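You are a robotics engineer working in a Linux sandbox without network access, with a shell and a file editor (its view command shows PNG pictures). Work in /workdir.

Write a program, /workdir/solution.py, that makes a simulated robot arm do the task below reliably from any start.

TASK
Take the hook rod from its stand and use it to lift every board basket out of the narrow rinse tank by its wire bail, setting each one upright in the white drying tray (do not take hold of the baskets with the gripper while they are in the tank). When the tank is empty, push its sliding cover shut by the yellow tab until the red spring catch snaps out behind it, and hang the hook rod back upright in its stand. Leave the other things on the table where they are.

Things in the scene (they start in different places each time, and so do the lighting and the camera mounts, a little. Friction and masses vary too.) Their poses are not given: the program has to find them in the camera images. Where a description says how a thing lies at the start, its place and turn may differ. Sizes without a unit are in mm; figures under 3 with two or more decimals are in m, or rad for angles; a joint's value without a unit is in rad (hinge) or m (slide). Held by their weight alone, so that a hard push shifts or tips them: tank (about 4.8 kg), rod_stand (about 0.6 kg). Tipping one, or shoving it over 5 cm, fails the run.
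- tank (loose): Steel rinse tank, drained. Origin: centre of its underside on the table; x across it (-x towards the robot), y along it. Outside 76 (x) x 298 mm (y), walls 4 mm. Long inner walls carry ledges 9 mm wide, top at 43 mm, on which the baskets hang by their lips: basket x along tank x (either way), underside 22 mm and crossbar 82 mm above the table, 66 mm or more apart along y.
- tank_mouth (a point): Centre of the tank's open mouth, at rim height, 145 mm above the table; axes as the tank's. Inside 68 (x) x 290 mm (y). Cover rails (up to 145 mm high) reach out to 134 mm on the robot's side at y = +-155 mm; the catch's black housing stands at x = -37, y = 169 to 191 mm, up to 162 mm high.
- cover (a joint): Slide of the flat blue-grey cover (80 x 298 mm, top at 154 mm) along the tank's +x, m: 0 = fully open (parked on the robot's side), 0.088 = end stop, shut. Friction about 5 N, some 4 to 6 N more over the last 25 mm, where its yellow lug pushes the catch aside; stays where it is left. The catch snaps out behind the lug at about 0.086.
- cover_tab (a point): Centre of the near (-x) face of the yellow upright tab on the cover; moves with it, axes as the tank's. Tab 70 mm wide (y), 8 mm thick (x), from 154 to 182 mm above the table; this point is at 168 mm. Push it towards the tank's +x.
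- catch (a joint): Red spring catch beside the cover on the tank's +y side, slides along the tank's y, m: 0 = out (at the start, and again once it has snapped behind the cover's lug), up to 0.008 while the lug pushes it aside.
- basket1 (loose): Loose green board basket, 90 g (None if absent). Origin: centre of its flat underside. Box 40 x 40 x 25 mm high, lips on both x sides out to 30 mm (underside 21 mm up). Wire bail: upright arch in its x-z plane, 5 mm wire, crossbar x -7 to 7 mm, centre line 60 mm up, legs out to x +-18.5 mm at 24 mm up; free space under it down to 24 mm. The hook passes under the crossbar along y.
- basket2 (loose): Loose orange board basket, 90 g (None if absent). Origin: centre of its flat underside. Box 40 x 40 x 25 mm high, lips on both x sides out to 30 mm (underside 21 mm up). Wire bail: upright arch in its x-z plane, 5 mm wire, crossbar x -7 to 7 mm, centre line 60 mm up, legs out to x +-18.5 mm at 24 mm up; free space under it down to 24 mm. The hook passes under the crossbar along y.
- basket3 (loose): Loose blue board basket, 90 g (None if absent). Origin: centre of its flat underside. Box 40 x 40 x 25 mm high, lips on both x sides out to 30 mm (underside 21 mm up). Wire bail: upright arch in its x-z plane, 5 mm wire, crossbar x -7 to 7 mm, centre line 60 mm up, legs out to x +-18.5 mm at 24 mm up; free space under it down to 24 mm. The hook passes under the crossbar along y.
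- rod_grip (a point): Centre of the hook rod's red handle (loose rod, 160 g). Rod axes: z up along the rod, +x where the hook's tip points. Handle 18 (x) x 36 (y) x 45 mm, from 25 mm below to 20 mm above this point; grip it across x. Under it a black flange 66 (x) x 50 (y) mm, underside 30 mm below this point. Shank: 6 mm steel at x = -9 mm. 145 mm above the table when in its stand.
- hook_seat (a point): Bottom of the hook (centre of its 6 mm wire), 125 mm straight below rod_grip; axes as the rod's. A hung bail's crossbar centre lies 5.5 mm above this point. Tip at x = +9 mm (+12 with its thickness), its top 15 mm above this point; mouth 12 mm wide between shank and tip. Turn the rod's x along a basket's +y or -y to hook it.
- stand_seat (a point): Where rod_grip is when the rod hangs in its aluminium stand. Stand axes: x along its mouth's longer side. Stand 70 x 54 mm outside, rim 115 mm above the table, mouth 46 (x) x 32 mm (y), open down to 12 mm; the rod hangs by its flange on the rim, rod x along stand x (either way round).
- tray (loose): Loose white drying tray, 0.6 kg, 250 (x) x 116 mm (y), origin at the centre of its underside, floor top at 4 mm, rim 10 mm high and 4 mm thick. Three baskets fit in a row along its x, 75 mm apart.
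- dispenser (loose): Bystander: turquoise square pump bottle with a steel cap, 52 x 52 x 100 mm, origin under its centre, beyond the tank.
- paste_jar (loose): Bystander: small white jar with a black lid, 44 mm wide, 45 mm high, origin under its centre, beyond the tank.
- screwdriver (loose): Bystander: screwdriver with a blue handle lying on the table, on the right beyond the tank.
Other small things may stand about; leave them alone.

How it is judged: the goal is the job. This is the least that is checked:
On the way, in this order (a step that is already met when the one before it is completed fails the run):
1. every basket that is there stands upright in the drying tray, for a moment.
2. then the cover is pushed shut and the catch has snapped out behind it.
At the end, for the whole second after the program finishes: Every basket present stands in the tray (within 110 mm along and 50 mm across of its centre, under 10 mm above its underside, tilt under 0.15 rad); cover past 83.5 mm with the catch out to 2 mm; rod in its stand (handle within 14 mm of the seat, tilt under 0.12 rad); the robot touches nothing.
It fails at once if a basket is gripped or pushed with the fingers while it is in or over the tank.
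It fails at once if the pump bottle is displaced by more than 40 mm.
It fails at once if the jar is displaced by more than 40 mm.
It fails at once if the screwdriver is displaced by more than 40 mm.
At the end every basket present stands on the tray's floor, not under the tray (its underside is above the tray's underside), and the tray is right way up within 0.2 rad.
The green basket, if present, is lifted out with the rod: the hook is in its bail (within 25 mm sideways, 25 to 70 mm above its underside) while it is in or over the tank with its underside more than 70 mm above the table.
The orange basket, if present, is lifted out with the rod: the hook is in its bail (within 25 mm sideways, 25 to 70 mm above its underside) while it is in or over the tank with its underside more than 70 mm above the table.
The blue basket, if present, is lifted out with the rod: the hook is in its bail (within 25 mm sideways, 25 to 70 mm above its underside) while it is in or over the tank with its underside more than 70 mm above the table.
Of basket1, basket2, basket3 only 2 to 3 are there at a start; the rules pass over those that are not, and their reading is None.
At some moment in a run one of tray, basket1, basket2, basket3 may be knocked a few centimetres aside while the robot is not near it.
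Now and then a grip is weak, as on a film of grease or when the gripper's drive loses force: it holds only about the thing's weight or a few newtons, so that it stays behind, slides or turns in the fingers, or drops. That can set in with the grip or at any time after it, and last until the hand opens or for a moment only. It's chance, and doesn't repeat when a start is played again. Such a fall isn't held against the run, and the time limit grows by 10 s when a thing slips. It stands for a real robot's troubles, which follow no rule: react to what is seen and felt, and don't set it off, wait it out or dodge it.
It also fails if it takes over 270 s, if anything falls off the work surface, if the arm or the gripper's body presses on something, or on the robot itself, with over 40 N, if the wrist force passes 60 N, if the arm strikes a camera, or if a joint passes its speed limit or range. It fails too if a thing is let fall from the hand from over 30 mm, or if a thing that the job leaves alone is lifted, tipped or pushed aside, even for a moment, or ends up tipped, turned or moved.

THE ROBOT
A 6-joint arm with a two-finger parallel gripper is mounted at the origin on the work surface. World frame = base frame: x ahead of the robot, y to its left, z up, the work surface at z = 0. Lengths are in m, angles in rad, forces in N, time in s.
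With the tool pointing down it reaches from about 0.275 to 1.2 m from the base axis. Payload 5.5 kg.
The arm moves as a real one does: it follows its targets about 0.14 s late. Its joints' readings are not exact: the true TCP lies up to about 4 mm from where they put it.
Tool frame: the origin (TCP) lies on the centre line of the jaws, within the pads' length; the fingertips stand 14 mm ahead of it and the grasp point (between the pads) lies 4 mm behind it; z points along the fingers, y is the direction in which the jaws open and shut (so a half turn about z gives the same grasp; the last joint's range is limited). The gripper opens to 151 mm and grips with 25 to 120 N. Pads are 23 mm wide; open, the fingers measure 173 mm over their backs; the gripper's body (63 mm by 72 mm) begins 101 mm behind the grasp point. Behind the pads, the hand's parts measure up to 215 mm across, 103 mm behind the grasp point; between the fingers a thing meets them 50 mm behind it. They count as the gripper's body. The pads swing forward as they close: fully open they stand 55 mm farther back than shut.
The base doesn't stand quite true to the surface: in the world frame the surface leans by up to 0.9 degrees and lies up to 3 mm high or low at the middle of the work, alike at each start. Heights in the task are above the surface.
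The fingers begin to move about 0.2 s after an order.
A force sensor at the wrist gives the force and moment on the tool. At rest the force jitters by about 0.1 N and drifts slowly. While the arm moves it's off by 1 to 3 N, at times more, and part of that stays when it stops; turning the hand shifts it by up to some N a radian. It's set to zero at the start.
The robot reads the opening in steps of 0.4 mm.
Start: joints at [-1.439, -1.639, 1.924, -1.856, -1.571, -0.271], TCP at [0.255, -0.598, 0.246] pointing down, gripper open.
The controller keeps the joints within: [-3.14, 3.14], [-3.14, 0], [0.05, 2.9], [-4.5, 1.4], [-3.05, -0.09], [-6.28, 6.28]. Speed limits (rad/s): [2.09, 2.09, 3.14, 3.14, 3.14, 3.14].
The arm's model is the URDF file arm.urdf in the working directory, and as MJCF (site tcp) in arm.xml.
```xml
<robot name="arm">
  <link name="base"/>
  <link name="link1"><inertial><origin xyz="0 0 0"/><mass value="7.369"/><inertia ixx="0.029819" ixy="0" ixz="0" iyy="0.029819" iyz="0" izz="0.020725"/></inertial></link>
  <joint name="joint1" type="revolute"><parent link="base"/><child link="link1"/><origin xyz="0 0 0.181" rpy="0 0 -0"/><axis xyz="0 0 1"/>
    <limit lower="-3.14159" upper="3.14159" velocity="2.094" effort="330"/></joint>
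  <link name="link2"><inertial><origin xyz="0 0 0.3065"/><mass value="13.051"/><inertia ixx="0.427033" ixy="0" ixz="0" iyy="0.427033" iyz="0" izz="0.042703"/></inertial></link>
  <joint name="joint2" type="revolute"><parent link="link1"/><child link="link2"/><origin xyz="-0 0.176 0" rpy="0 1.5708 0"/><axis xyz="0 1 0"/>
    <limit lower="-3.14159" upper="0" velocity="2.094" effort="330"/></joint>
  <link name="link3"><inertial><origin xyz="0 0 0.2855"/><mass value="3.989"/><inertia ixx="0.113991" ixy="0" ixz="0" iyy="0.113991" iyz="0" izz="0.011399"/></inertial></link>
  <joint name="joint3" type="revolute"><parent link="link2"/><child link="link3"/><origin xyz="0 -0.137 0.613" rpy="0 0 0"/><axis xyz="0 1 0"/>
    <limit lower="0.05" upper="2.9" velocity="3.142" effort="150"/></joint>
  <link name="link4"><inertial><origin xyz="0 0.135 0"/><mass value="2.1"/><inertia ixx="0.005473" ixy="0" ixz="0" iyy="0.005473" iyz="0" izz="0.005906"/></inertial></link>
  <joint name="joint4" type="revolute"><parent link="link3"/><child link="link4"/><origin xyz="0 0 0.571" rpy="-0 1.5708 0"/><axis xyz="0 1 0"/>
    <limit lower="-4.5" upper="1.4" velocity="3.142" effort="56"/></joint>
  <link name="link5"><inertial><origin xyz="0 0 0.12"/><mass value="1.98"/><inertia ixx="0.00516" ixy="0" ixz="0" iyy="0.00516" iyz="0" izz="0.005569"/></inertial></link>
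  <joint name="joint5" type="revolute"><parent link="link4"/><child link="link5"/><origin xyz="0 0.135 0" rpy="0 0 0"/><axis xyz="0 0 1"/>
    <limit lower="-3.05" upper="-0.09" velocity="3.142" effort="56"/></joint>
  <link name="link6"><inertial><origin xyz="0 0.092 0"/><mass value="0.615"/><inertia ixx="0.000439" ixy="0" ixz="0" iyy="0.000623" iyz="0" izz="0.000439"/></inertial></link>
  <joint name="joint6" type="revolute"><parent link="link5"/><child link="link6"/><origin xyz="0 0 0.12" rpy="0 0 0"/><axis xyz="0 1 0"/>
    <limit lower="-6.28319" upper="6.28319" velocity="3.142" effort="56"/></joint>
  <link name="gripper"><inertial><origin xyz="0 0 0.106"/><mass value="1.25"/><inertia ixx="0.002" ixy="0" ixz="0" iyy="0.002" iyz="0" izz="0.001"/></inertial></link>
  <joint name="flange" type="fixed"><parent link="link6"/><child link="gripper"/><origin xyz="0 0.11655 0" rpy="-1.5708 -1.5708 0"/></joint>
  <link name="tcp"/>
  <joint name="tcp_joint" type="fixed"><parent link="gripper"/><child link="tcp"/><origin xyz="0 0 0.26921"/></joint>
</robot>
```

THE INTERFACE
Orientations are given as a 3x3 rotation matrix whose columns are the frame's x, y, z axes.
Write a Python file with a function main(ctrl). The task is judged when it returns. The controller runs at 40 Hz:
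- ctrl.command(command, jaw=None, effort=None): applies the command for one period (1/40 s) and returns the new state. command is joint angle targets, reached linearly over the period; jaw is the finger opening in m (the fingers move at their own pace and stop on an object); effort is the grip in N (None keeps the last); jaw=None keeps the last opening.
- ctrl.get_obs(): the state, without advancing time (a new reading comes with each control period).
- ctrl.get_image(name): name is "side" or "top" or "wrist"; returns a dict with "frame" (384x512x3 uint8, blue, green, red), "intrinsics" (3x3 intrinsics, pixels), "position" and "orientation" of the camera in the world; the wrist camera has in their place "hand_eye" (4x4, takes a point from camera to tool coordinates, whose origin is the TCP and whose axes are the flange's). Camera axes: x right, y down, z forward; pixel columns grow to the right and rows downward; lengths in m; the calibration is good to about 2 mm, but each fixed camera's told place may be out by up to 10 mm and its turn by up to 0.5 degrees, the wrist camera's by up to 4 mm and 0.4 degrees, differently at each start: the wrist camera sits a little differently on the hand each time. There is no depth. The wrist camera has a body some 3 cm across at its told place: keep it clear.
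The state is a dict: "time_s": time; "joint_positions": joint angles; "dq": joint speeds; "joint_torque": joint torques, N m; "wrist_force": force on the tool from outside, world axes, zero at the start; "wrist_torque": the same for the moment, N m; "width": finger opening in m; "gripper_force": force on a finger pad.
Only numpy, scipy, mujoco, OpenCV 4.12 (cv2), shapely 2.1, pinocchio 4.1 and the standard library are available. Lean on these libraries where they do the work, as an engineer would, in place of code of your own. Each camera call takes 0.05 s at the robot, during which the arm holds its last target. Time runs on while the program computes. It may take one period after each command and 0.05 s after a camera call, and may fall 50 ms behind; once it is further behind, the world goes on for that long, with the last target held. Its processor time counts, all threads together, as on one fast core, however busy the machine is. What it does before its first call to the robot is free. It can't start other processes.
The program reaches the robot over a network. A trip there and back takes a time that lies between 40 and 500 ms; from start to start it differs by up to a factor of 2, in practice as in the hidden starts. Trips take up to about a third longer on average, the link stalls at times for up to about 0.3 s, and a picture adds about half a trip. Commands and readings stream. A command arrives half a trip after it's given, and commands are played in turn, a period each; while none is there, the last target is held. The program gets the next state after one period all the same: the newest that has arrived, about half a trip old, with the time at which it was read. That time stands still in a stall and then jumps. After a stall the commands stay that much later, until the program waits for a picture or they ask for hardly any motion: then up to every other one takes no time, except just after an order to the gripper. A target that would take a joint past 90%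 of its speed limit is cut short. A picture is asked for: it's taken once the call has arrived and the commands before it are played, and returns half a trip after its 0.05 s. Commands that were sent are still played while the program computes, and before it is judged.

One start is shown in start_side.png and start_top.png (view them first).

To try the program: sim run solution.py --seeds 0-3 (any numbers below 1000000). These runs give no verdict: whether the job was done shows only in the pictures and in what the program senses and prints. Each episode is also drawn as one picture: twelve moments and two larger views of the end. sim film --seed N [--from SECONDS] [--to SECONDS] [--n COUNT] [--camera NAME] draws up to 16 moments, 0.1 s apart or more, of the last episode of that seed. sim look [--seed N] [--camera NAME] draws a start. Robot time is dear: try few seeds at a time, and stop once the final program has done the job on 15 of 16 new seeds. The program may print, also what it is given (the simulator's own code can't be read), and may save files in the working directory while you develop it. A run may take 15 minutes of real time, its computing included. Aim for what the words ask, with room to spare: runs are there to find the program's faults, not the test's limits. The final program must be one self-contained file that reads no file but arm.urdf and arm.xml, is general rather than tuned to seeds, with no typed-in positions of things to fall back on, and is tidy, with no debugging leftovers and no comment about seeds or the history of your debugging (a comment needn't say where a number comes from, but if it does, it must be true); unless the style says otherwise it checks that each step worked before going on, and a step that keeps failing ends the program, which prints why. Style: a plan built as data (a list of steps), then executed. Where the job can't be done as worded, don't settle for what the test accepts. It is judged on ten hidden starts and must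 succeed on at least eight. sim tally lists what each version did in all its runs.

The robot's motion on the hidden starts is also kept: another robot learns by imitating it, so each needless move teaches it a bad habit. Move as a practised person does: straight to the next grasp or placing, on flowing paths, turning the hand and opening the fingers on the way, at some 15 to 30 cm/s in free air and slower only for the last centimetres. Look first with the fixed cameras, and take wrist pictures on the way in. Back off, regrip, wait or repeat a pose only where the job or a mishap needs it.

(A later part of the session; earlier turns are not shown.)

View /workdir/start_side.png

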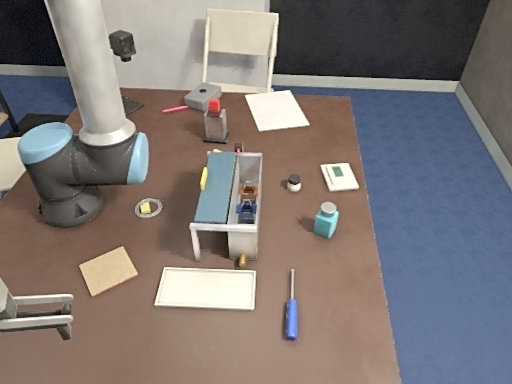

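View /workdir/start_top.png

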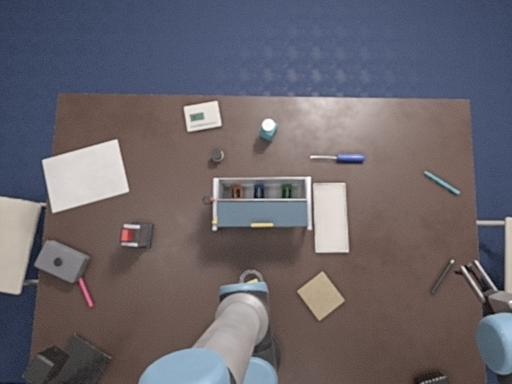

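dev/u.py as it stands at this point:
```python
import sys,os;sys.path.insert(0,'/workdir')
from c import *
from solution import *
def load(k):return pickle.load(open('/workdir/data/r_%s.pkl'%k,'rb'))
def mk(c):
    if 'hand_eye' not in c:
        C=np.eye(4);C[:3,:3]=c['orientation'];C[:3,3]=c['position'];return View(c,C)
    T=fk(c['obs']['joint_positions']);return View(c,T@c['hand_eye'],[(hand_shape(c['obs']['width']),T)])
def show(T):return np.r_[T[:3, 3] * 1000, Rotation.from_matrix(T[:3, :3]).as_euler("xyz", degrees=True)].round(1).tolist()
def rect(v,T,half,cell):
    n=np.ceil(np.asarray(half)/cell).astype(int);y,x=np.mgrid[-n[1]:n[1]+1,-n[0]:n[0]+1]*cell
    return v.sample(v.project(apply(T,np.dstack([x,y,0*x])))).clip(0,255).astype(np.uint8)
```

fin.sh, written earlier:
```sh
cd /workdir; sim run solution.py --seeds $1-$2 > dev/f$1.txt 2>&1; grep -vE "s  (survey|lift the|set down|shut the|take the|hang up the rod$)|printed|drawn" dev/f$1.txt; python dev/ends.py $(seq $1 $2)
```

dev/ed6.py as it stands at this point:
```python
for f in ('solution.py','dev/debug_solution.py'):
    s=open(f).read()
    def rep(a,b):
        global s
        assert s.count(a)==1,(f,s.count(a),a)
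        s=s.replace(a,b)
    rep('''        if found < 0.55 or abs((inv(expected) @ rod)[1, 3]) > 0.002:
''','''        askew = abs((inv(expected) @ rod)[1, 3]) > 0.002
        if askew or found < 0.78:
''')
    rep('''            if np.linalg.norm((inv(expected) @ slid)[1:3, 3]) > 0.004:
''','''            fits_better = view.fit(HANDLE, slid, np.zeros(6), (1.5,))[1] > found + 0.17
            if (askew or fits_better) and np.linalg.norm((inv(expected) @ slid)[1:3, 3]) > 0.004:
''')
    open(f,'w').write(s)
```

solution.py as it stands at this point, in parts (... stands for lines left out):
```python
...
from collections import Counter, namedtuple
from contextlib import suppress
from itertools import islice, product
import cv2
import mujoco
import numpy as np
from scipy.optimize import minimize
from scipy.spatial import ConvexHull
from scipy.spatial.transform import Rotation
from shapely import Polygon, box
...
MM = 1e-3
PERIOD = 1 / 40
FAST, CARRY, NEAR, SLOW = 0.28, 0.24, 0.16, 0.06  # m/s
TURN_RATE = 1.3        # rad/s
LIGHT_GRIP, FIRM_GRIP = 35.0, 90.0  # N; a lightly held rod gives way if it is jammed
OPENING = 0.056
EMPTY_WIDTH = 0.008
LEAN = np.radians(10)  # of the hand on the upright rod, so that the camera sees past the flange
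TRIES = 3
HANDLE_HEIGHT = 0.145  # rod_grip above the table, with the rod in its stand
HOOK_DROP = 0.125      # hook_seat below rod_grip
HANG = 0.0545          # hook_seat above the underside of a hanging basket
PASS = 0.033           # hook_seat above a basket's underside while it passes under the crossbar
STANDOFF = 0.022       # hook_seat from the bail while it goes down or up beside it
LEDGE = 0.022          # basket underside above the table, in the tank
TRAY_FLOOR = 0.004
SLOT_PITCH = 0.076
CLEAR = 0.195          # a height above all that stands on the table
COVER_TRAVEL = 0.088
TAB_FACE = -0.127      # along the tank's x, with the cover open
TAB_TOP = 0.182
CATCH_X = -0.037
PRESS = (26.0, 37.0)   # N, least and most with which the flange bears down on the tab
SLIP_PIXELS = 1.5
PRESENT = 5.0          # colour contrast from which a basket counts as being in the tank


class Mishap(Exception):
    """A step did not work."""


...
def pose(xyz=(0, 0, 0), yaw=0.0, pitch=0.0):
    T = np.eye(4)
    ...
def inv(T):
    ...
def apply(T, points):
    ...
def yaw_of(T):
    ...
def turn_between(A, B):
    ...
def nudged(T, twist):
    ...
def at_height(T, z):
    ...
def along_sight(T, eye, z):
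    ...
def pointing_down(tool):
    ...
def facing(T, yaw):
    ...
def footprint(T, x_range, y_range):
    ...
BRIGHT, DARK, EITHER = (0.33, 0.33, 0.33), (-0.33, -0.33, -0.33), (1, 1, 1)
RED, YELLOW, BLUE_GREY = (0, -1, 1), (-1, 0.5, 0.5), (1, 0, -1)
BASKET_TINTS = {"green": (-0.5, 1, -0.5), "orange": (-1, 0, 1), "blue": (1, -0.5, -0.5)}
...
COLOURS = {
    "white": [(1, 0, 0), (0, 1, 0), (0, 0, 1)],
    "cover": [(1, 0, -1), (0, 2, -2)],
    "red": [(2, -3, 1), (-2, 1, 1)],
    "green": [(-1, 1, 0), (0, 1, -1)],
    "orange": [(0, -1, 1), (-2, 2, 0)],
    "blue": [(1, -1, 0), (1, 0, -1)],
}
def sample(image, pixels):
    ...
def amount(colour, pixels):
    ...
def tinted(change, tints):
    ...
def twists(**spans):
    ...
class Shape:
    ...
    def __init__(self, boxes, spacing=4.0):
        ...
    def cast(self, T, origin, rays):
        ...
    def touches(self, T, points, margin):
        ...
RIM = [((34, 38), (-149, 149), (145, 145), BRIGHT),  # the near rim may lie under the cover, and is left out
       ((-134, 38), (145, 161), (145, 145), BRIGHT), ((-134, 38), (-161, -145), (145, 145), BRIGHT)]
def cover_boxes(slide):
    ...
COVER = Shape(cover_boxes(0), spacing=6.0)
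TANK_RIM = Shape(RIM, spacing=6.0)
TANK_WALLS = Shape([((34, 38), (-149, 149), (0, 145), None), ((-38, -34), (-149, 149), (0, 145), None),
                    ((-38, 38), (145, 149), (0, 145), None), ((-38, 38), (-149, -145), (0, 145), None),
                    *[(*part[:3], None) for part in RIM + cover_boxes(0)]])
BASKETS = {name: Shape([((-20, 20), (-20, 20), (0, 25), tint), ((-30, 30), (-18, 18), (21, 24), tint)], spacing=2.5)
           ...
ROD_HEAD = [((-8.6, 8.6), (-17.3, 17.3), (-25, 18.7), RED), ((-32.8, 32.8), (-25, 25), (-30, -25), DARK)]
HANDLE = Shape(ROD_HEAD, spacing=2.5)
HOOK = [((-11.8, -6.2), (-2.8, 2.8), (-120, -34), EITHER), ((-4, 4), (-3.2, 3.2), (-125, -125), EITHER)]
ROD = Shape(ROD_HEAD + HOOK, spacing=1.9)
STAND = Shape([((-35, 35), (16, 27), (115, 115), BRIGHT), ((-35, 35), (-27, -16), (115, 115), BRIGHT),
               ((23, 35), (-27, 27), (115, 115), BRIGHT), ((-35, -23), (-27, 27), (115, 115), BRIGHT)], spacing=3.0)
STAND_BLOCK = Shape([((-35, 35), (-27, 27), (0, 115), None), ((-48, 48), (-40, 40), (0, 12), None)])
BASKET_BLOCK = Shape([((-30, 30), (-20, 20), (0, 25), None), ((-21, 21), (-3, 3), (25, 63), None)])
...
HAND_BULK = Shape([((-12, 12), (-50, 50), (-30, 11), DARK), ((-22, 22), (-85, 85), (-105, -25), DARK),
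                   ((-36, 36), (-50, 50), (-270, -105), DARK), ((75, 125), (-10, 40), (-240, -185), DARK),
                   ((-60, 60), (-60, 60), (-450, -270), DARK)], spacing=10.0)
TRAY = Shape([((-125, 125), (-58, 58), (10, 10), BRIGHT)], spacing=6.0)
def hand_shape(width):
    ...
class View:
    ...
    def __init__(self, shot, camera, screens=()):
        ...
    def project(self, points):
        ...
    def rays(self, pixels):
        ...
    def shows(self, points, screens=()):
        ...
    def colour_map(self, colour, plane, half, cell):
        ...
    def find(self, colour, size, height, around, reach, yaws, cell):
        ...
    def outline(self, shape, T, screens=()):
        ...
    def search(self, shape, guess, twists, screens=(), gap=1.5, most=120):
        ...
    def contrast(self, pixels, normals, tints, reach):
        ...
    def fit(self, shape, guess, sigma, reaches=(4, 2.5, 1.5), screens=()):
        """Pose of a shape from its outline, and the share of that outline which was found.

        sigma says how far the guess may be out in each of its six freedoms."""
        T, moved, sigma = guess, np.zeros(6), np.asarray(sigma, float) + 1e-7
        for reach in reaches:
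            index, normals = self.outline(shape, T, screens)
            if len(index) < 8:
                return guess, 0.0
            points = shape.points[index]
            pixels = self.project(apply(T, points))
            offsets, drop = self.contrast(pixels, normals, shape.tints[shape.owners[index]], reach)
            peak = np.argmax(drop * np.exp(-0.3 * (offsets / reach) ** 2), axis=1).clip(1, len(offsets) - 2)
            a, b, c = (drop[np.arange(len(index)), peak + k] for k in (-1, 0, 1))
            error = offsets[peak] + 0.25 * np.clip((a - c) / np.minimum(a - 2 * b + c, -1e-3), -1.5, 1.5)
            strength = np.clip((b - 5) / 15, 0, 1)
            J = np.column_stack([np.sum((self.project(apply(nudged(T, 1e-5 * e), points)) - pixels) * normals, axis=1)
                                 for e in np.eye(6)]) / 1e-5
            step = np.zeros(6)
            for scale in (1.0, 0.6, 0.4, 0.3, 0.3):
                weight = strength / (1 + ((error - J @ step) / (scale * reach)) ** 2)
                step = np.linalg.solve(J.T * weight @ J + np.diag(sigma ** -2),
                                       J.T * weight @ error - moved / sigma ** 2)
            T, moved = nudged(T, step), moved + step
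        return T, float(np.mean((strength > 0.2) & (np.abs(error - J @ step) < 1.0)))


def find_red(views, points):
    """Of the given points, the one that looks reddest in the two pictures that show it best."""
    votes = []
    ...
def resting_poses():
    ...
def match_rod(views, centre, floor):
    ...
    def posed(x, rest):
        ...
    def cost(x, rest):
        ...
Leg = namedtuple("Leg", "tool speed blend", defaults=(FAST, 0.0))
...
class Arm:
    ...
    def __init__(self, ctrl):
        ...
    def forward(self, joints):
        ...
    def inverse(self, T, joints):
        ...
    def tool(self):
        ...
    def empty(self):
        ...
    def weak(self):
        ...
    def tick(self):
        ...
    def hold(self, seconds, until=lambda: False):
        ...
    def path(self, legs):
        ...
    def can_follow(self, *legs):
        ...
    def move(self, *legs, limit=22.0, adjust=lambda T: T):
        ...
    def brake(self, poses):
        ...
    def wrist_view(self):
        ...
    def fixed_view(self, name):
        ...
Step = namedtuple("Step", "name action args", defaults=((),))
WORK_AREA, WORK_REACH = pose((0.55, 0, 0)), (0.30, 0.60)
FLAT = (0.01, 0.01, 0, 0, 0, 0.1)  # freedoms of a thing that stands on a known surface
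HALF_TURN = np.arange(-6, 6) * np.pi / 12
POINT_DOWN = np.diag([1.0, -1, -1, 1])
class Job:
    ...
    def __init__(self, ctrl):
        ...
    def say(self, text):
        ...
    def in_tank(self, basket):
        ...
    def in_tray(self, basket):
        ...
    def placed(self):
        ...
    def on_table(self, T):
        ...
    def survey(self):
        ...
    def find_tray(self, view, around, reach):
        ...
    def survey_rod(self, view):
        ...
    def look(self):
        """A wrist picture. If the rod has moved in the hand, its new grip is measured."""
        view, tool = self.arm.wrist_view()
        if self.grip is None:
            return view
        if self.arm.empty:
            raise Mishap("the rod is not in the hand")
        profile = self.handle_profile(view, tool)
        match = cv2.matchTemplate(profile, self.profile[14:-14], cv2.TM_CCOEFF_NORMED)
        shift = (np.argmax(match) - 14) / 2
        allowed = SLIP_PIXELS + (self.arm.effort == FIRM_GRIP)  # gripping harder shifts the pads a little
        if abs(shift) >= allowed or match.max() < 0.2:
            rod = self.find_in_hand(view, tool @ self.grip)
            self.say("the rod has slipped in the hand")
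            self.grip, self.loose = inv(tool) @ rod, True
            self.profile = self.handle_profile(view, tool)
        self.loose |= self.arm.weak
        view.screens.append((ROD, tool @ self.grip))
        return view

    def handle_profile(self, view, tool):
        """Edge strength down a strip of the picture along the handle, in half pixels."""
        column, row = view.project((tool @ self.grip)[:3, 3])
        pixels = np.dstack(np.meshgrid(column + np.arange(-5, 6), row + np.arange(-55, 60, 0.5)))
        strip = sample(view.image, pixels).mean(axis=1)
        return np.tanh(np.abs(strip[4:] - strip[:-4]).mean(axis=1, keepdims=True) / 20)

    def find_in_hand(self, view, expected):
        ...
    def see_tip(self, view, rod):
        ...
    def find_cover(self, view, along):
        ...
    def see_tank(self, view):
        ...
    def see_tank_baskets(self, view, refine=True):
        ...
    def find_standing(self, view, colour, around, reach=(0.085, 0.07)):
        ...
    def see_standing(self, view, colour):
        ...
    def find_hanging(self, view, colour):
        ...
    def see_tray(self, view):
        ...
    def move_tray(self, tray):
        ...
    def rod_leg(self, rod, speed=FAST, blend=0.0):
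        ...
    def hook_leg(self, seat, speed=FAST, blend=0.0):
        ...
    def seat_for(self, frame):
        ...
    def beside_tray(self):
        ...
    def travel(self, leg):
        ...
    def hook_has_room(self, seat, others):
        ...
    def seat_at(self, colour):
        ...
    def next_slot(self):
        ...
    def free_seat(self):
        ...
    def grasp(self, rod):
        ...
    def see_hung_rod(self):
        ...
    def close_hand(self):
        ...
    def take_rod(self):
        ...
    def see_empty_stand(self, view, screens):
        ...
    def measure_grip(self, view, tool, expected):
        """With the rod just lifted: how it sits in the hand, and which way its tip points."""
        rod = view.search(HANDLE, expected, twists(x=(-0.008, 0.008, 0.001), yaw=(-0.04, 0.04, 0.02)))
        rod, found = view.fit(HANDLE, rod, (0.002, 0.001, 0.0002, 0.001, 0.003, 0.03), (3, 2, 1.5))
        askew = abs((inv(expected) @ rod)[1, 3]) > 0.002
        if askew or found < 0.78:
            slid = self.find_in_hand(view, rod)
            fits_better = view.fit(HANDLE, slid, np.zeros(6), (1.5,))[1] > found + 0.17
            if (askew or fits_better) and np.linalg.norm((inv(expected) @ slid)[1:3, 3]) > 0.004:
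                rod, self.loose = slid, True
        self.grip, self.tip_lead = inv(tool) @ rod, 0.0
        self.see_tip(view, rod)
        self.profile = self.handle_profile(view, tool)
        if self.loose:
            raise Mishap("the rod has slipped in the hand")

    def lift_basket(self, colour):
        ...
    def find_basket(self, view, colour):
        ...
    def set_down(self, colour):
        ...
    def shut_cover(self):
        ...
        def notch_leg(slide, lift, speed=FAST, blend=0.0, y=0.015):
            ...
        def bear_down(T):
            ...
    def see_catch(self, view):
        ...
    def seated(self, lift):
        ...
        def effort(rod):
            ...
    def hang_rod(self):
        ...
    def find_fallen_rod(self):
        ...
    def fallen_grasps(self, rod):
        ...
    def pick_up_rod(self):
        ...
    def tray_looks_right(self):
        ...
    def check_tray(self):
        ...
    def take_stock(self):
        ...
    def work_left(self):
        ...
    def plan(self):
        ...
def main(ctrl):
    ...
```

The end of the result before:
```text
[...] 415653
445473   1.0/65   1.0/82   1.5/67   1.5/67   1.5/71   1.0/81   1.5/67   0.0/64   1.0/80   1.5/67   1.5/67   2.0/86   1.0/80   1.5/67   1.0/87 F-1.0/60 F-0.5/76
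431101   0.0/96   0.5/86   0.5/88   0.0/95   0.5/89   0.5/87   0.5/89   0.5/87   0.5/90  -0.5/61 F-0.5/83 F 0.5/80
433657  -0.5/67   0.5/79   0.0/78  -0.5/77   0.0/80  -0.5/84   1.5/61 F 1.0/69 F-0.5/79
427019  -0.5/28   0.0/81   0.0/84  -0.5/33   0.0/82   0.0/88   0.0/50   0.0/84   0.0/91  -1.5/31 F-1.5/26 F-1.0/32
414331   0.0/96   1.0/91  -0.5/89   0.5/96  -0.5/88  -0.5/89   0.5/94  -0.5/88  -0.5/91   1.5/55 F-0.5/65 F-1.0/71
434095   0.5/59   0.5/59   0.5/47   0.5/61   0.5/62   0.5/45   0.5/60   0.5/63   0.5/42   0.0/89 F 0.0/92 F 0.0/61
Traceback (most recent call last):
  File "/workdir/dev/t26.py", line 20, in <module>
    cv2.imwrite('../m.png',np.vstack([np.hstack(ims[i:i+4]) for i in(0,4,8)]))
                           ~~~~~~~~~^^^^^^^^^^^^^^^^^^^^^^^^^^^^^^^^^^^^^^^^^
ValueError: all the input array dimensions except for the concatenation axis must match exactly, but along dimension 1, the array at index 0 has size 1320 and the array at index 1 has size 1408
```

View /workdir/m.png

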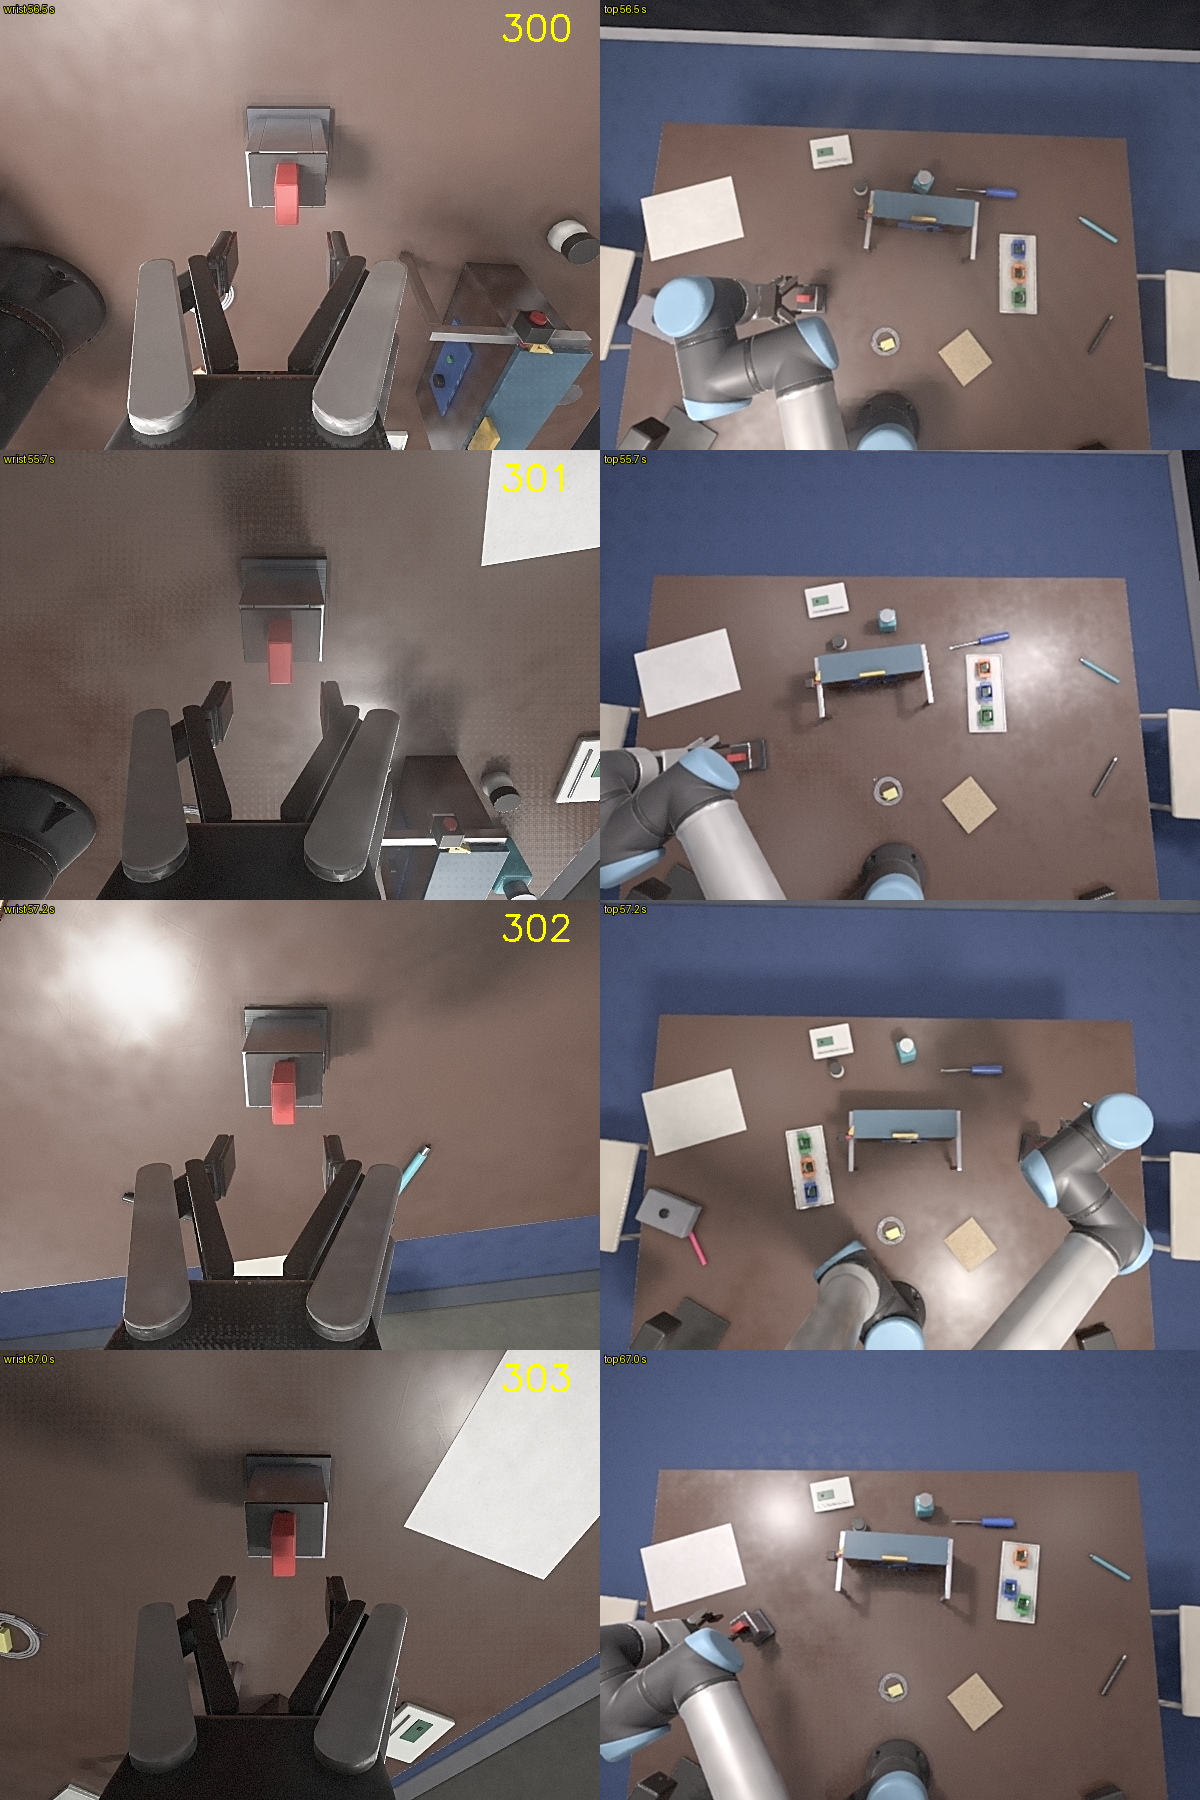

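```bash
cd /workdir/dev && cat > t28.py <<'E'
from u import *
D=pickle.load(open('../data/strips.pkl','rb'))
def prof(s):
    s=s.mean(axis=1);r=np.clip((s[:,2:]-s[:,1:2])/(s.sum(axis=1,keepdims=True)+20),.06,.2)
    return [np.tanh(np.abs(s[4:]-s[:-4]).mean(axis=1,keepdims=True)/20),np.float32(r[4:]-r[:-4])]
def cmp(a,b):
    m=sum(cv2.matchTemplate(x,y[14:-14],cv2.TM_CCOEFF_NORMED) for x,y in zip(a,b)).ravel()/2
    return (np.argmax(m)-14)/2,m.max(),m.max()-m[13:16].max()
A=[];S={d:[] for d in(2,3,5,10,20)}
for k,L in D:
    ref=prof(L[0][0]);o=[]
    for s,F in L[1:]:
        sh,m,g=cmp(prof(s),ref);o.append('%s%4.1f/%2d/%d'%('F' if F>60 else ' ',sh,m*99,g*99))
        if k!='407155':
            A.append((sh,m,g))
            for d in S:S[d].append(cmp(prof(np.roll(s,-2*d,0)),ref))
    print(k,*[x for x in o if ' 0.0' not in x and '0.5' not in x])
A=np.array(A);print(len(A),A[:,1].min(),np.sort(A[:,2])[-6:])
for d in S:
    a=np.array(S[d]);print(d,np.mean((a[:,2]>.15)|(a[:,1]<.22)).round(2))
E
python t28.py
```

```text
412597 F-1.0/52/0
411190
429016
417553 F-1.5/57/4 F-1.5/59/3
395186
407155 F-4.0/71/65 F-4.5/44/43
413696
410231  -1.0/61/0 F-1.0/52/2
430809
422955  -1.0/57/1
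419557
437754  -1.5/62/7 F-2.0/57/8 F-1.0/57/1
445582
442059
397239
415653
445473   1.0/63/1   1.0/67/2   1.0/63/3   1.0/62/4   1.0/67/1   1.0/70/2   1.0/61/3   1.0/71/3   1.0/62/4   1.0/63/4   1.5/62/5   1.0/69/3   1.0/61/4
431101
433657 F 1.5/59/2
427019 F-1.0/46/1
414331 F 1.0/43/1
434095
200 0.397183895111084 [0.0426 0.0427 0.0429 0.0571 0.0737 0.086 ]
2 0.74
3 0.92
5 1.0
10 1.0
20 1.0
```

```bash
cd /workdir && cat > dev/ed8.py <<'E'
for f in ('solution.py','dev/debug_solution.py'):
    s=open(f).read()
    def rep(a,b):
        global s
        assert s.count(a)==1,(f,s.count(a),a)
        s=s.replace(a,b)
    a=s.index("        profile = self.handle_profile(view, tool)\n        match");b=s.index("match.max() < 0.2:\n")+len("match.max() < 0.2:\n")
    dbg='        self.say("  in hand", match.max(), match[13:16].max())\n' if 'debug' in f else ''
    s=s[:a]+'''        match = np.mean([cv2.matchTemplate(now, before[14:-14], cv2.TM_CCOEFF_NORMED)
                         for now, before in zip(self.handle_profile(view, tool), self.profile)], axis=0)
'''+dbg+'''        if match[13:16].max() < max(0.22, match.max() - 0.15):  # it matches badly, or clearly better when shifted
'''+s[b:]
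    rep("SLIP_PIXELS = 1.5\n","")
    rep('"""Edge strength down a strip','"""Edge strength and change in redness down a strip')
    rep('''        return np.tanh(np.abs(strip[4:] - strip[:-4]).mean(axis=1, keepdims=True) / 20)
''','''        redness = np.clip((strip[:, 2:] - strip[:, 1:2]) / (strip.sum(axis=1, keepdims=True) + 20), 0.06, 0.2)
        return np.tanh(np.abs(strip[4:] - strip[:-4]).mean(axis=1, keepdims=True) / 20), redness[4:] - redness[:-4]
''')
    open(f,'w').write(s)
E
python dev/ed8.py; sed -n '/    def look(self)/,/def find_in_hand/p' solution.py; md5sum solution.py; bash dev/fin.sh 400 403
```

View /workdir/m.png

```text
    def look(self):
        """A wrist picture. If the rod has moved in the hand, its new grip is measured."""
        view, tool = self.arm.wrist_view()
        if self.grip is None:
            return view
        if self.arm.empty:
            raise Mishap("the rod is not in the hand")
        match = np.mean([cv2.matchTemplate(now, before[14:-14], cv2.TM_CCOEFF_NORMED)
                         for now, before in zip(self.handle_profile(view, tool), self.profile)], axis=0)
        if match[13:16].max() < max(0.22, match.max() - 0.15):  # it matches badly, or clearly better when shifted
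            rod = self.find_in_hand(view, tool @ self.grip)
            self.say("the rod has slipped in the hand")
            self.grip, self.loose = inv(tool) @ rod, True
            self.profile = self.handle_profile(view, tool)
        self.loose |= self.arm.weak
        view.screens.append((ROD, tool @ self.grip))
        return view

    def handle_profile(self, view, tool):
        """Edge strength and change in redness down a strip of the picture along the handle, in half pixels."""
        column, row = view.project((tool @ self.grip)[:3, 3])
        pixels = np.dstack(np.meshgrid(column + np.arange(-5, 6), row + np.arange(-55, 60, 0.5)))
        strip = sample(view.image, pixels).mean(axis=1)
        redness = np.clip((strip[:, 2:] - strip[:, 1:2]) / (strip.sum(axis=1, keepdims=True) + 20), 0.06, 0.2)
        return np.tanh(np.abs(strip[4:] - strip[:-4]).mean(axis=1, keepdims=True) / 20), redness[4:] - redness[:-4]

    def find_in_hand(self, view, expected):
7f32f6b4bdba2bf6efa296c2a7703973  solution.py
seed 400: ran (76.78 s, 0.92 s of it while the program computed)
  peaks (forces smoothed over 0.04 s; joint_speed as a share of its limit): {'wrist_N': 35.16, 'joint_speed': 0.51}
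      45.1 s  the rod has slipped in the hand
      45.1 s  failed to shut the cover: the grip does not hold
      45.4 s  hang up the rod for a new grip
      64.2 s  failed to hang up the rod: the tray does not look as it was left
      64.6 s  check the tray
      75.4 s  done: green, orange, blue in the tray, cover latched at 87.0 mm, rod 1.3 mm from its seat
seed 401: ran (41.95 s, 0.45 s of it while the program computed)
  peaks (forces smoothed over 0.04 s; joint_speed as a share of its limit): {'wrist_N': 39.23, 'joint_speed': 0.49}
      40.6 s  done: green, blue in the tray, cover latched at 87.5 mm, rod 4.4 mm from its seat
seed 402: ran (54.23 s, 0.85 s of it while the program computed)
  peaks (forces smoothed over 0.04 s; joint_speed as a share of its limit): {'wrist_N': 34.58, 'joint_speed': 0.4}
      52.8 s  done: green, orange, blue in the tray, cover latched at 86.5 mm, rod 2.5 mm from its seat
seed 403: ran (55.54 s, 0.83 s of it while the program computed)
  peaks (forces smoothed over 0.04 s; joint_speed as a share of its limit): {'wrist_N': 30.81, 'joint_speed': 0.52}
      54.2 s  done: green, orange, blue in the tray, cover latched at 86.5 mm, rod 1.3 mm from its seat
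4 run
```

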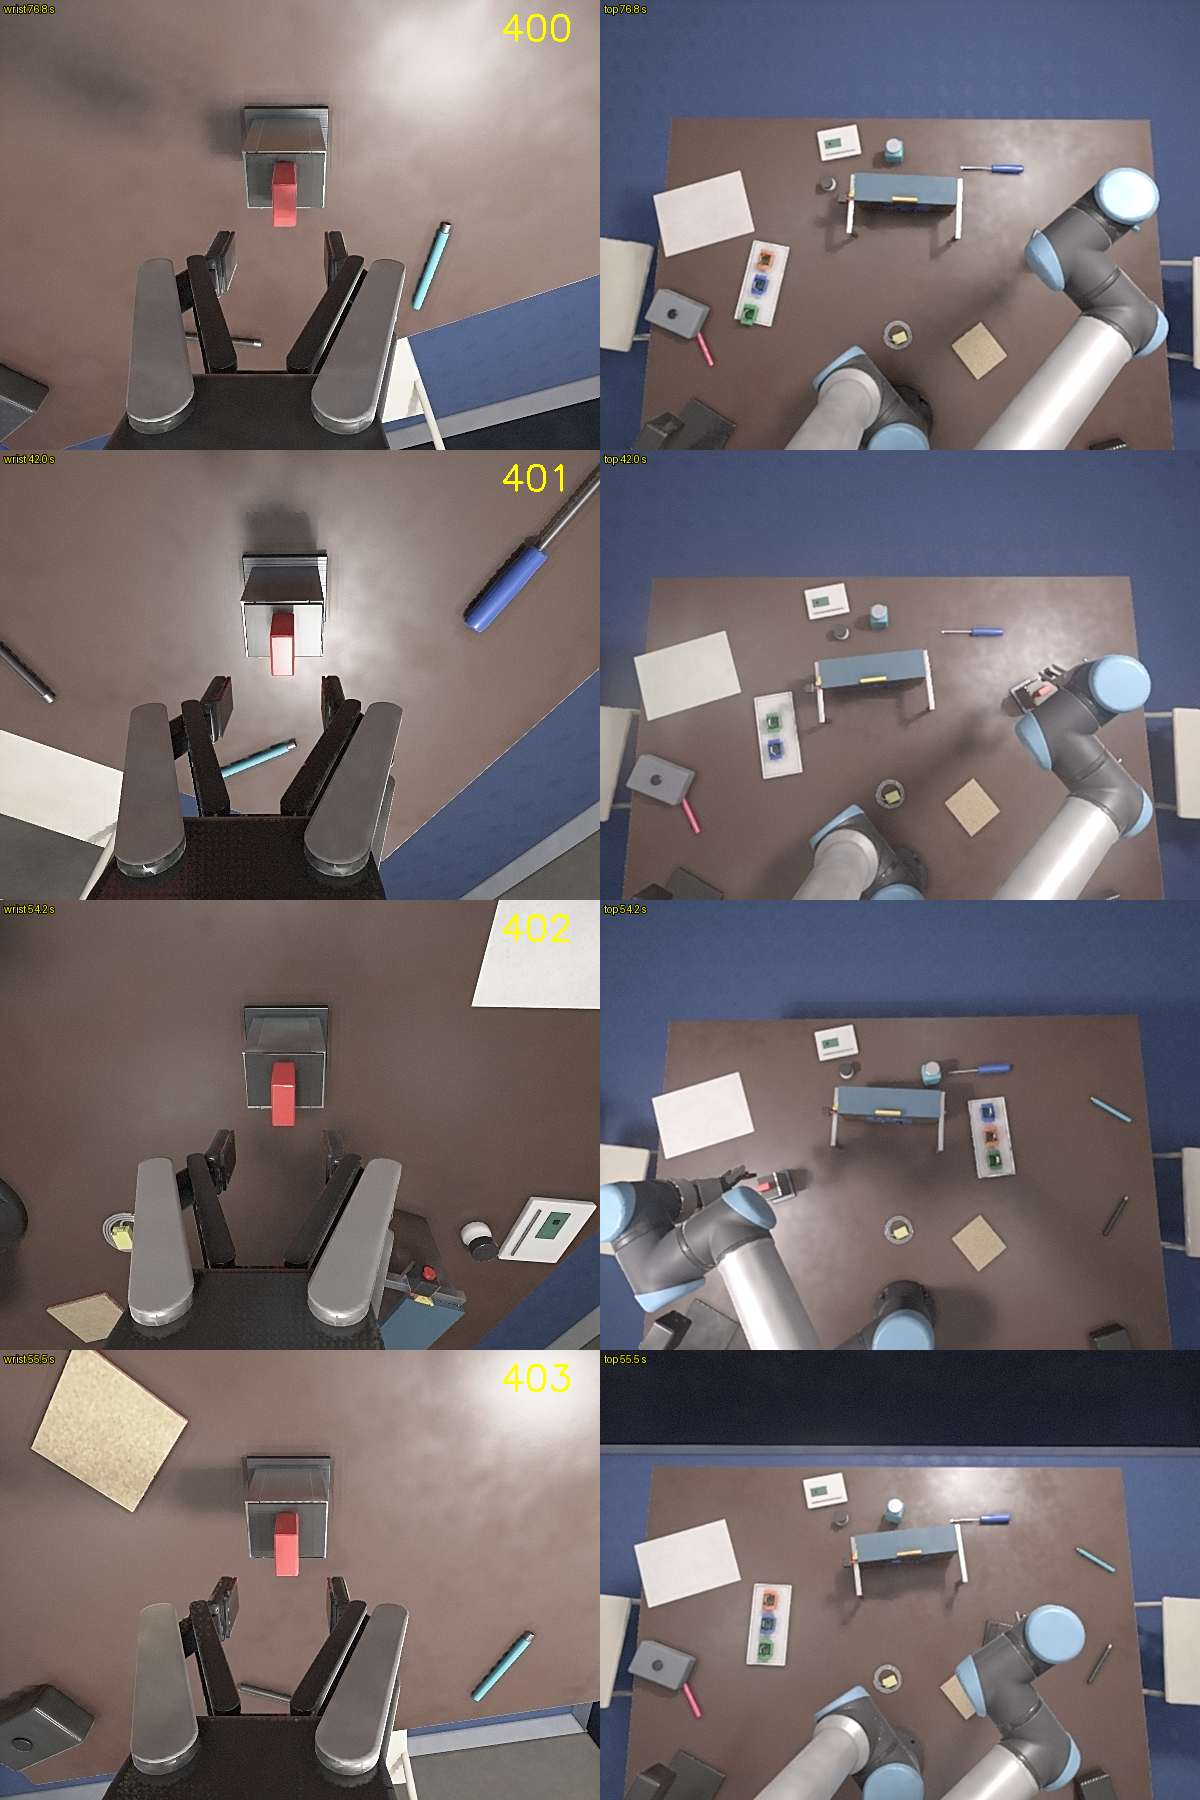

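```bash
cd /workdir && sim film --seed 400 --from 41.5 --to 47 --n 12 --camera wrist; sim film --seed 400 --from 68 --to 69.5 --n 2 --camera wrist
```

View /workdir/pics/part_9_400.png

View /workdir/pics/part_10_400.png

```text
picture: /workdir/pics/part_9_400.png
picture: /workdir/pics/part_10_400.png
```

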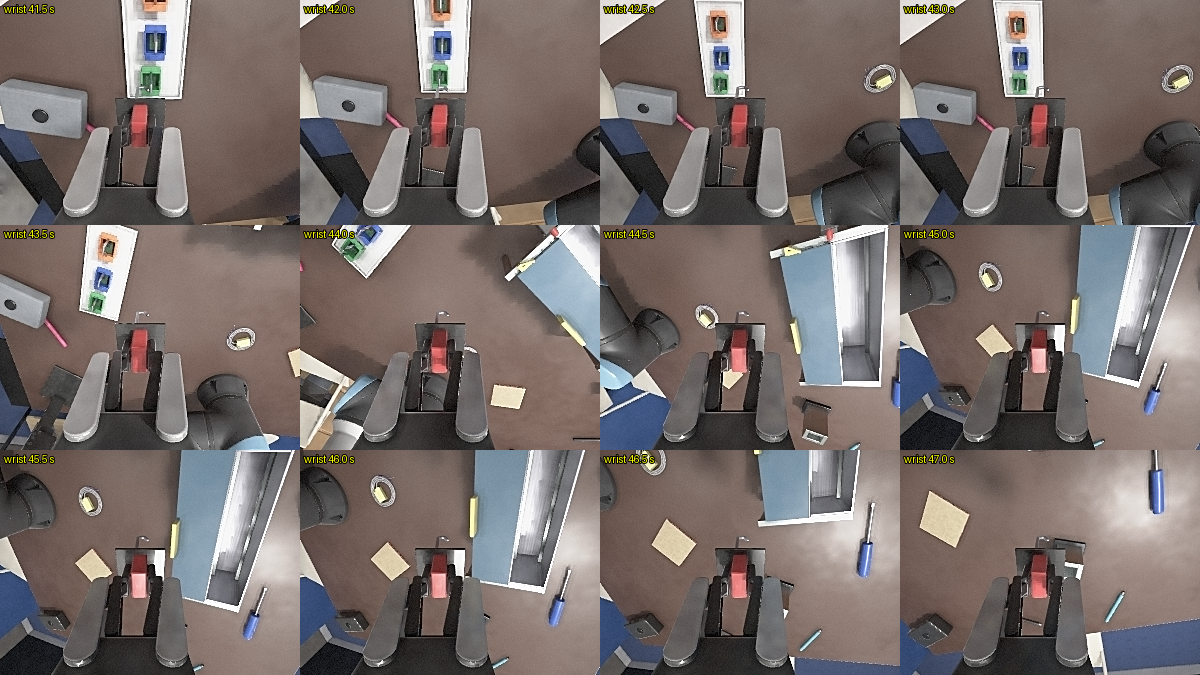

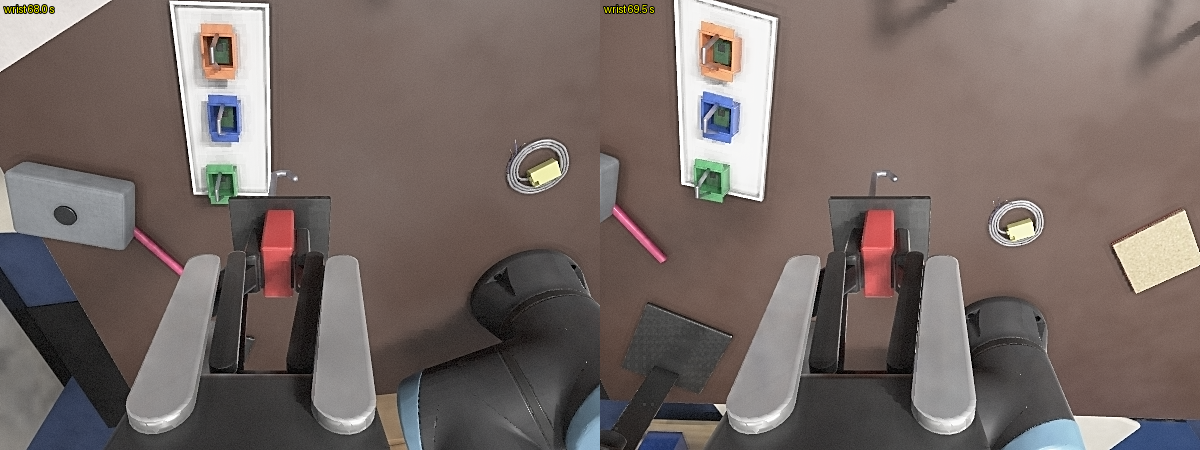

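```bash
cd /workdir/dev && cat > t29.py <<'E'
from u import *
import glob
class J(Job):
    def __init__(s):pass
j=J();R={}
for fn in sorted(glob.glob('../data/r_*.pkl'),key=os.path.getmtime)[2:]:
    k=fn.split('_')[-1][:-4]
    if k in('445582','442059','415653','427019'):continue
    p=load(k)[0]
    w=[i for i,c in enumerate(p) if 'hand_eye' in c and 0.01<c['obs']['width']<.03]
    stop=[i for i,c in enumerate(p) if 'hand_eye' in c and i>w[0] and i not in w]
    w=[i for i in w if not stop or i<stop[0]]
    v=mk(p[w[0]]);tool=fk(p[w[0]]['obs']['joint_positions'])
    g=inv(pose((0,0,.001))@pose(pitch=LEAN)@POINT_DOWN)@pose(yaw=-np.pi/2)
    rod=v.search(HANDLE,tool@g,twists(x=(-.008,.008,.001),y=(-.006,.006,.002),z=(-.006,.006,.002)))
    rod,f=v.fit(HANDLE,rod,(.002,.001,.001,.001,.003,.03),(3,2,1.5));j.grip=inv(tool)@rod
    j.tip_lead=0;j.see_tip(v,rod)
    for i in w[1::2]+w[-3:-2]:
        v=mk(p[i]);T=fk(p[i]['obs']['joint_positions'])@j.grip
        for name,tw in(('none',[0]*6),('z5',[0,0,.005,0,0,0]),('z9',[0,0,.009,0,0,0]),('r.08',[0,0,0,.08,0,0]),('r.2',[0,0,0,.2,0,0])):
            if k=='407155':
                if name!='none':continue
                name='real'
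            e=nudged(T,tw);s=j.find_in_hand(v,e)
            a,b=(v.fit(ROD,x,np.zeros(6),(1.5,))[1] for x in(e,s));R.setdefault(name,[]).append(b-a)
for n,x in R.items():print(n,len(x),np.percentile(x,[0,5,25,50,75,95,100]).round(2),[np.mean(np.array(x)>t).round(2) for t in(.08,.12,.16)])
E
python t29.py
```

```text
none 114 [-0.18 -0.04 -0.01  0.01  0.04  0.1   0.22] [np.float64(0.1), np.float64(0.02), np.float64(0.02)]
z5 114 [-0.17  0.13  0.28  0.34  0.39  0.44  0.53] [np.float64(0.97), np.float64(0.96), np.float64(0.89)]
z9 114 [0.13 0.21 0.3  0.37 0.42 0.51 0.62] [np.float64(1.0), np.float64(1.0), np.float64(0.96)]
r.08 114 [0.   0.11 0.2  0.25 0.3  0.41 0.44] [np.float64(0.97), np.float64(0.92), np.float64(0.86)]
r.2 114 [-0.04  0.12  0.25  0.38  0.45  0.52  0.61] [np.float64(0.97), np.float64(0.95), np.float64(0.92)]
real 2 [0.06 0.08 0.17 0.27 0.38 0.47 0.49] [np.float64(0.5), np.float64(0.5), np.float64(0.5)]
```

```bash
cd /workdir && cat > dev/ed9.py <<'E'
s=open('solution.py').read()
def rep(a,b):
    global s
    assert s.count(a)==1,(s.count(a),a)
    s=s.replace(a,b)
rep('''            self.say("the rod has slipped in the hand")
            self.grip, self.loose = inv(tool) @ rod, True
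            self.profile = self.handle_profile(view, tool)
''','''            unmoved = view.share(ROD, tool @ self.grip)
            if unmoved < max(0.3, view.share(ROD, rod) - 0.1):  # otherwise only the light has changed
                self.say("the rod has slipped in the hand")
                self.grip, self.loose = inv(tool) @ rod, True
                self.profile = self.handle_profile(view, tool)
''')
rep("view.fit(HANDLE, slid, np.zeros(6), (1.5,))[1]","view.share(HANDLE, slid)")
rep('''(np.abs(error - J @ step) < 1.0)))
''','''(np.abs(error - J @ step) < 1.0)))

    def share(self, shape, T):
        """The share of a shape's outline that is found with it held at the given pose."""
        return self.fit(shape, T, np.zeros(6), (1.5,))[1]
''')
open('solution.py','w').write(s)
E
python dev/ed9.py; cd dev; cat > t30.py <<'E'
from u import *
import types
p=load('407155')[0]
w=[i for i,c in enumerate(p) if 'hand_eye' in c and 0.01<c['obs']['width']<.03][:3]
j=Job.__new__(Job);j.loose=False;j.tip_lead=0
v=mk(p[w[0]]);tool=fk(p[w[0]]['obs']['joint_positions'])
g=inv(pose((0,0,.001))@pose(pitch=LEAN)@POINT_DOWN)@pose(yaw=-np.pi/2)
rod=v.search(HANDLE,tool@g,twists(x=(-.008,.008,.001),y=(-.006,.006,.002),z=(-.006,.006,.002)))
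j.measure_grip(v,tool,rod);g=j.grip
for i in w:
    c=p[i];j.arm=types.SimpleNamespace(wrist_view=lambda:(mk(c),fk(c['obs']['joint_positions'])),empty=False,weak=False,state=c['obs'])
    j.look();print(i,j.loose,show(inv(g)@j.grip))
E
python t30.py; cd ..; md5sum solution.py; bash dev/fin.sh 400 400
```

```text
2 False [-0.0, -0.0, 0.0, 0.0, 0.0, -0.0]
   6.8 s  the rod has slipped in the hand
3 True [-0.1, -1.9, -9.8, 0.9, 0.0, 0.0]
4 True [-0.1, -1.9, -9.8, 0.9, 0.0, 0.0]
307b6909567be9031262865f93de7317  solution.py
seed 400: ran (65.29 s, 0.97 s of it while the program computed)
  peaks (forces smoothed over 0.04 s; joint_speed as a share of its limit): {'wrist_N': 34.0, 'joint_speed': 0.51}
      52.7 s  failed to hang up the rod: the tray does not look as it was left
      53.1 s  check the tray
      63.9 s  done: green, orange, blue in the tray, cover latched at 87.0 mm, rod 2.4 mm from its seat
1 run
```

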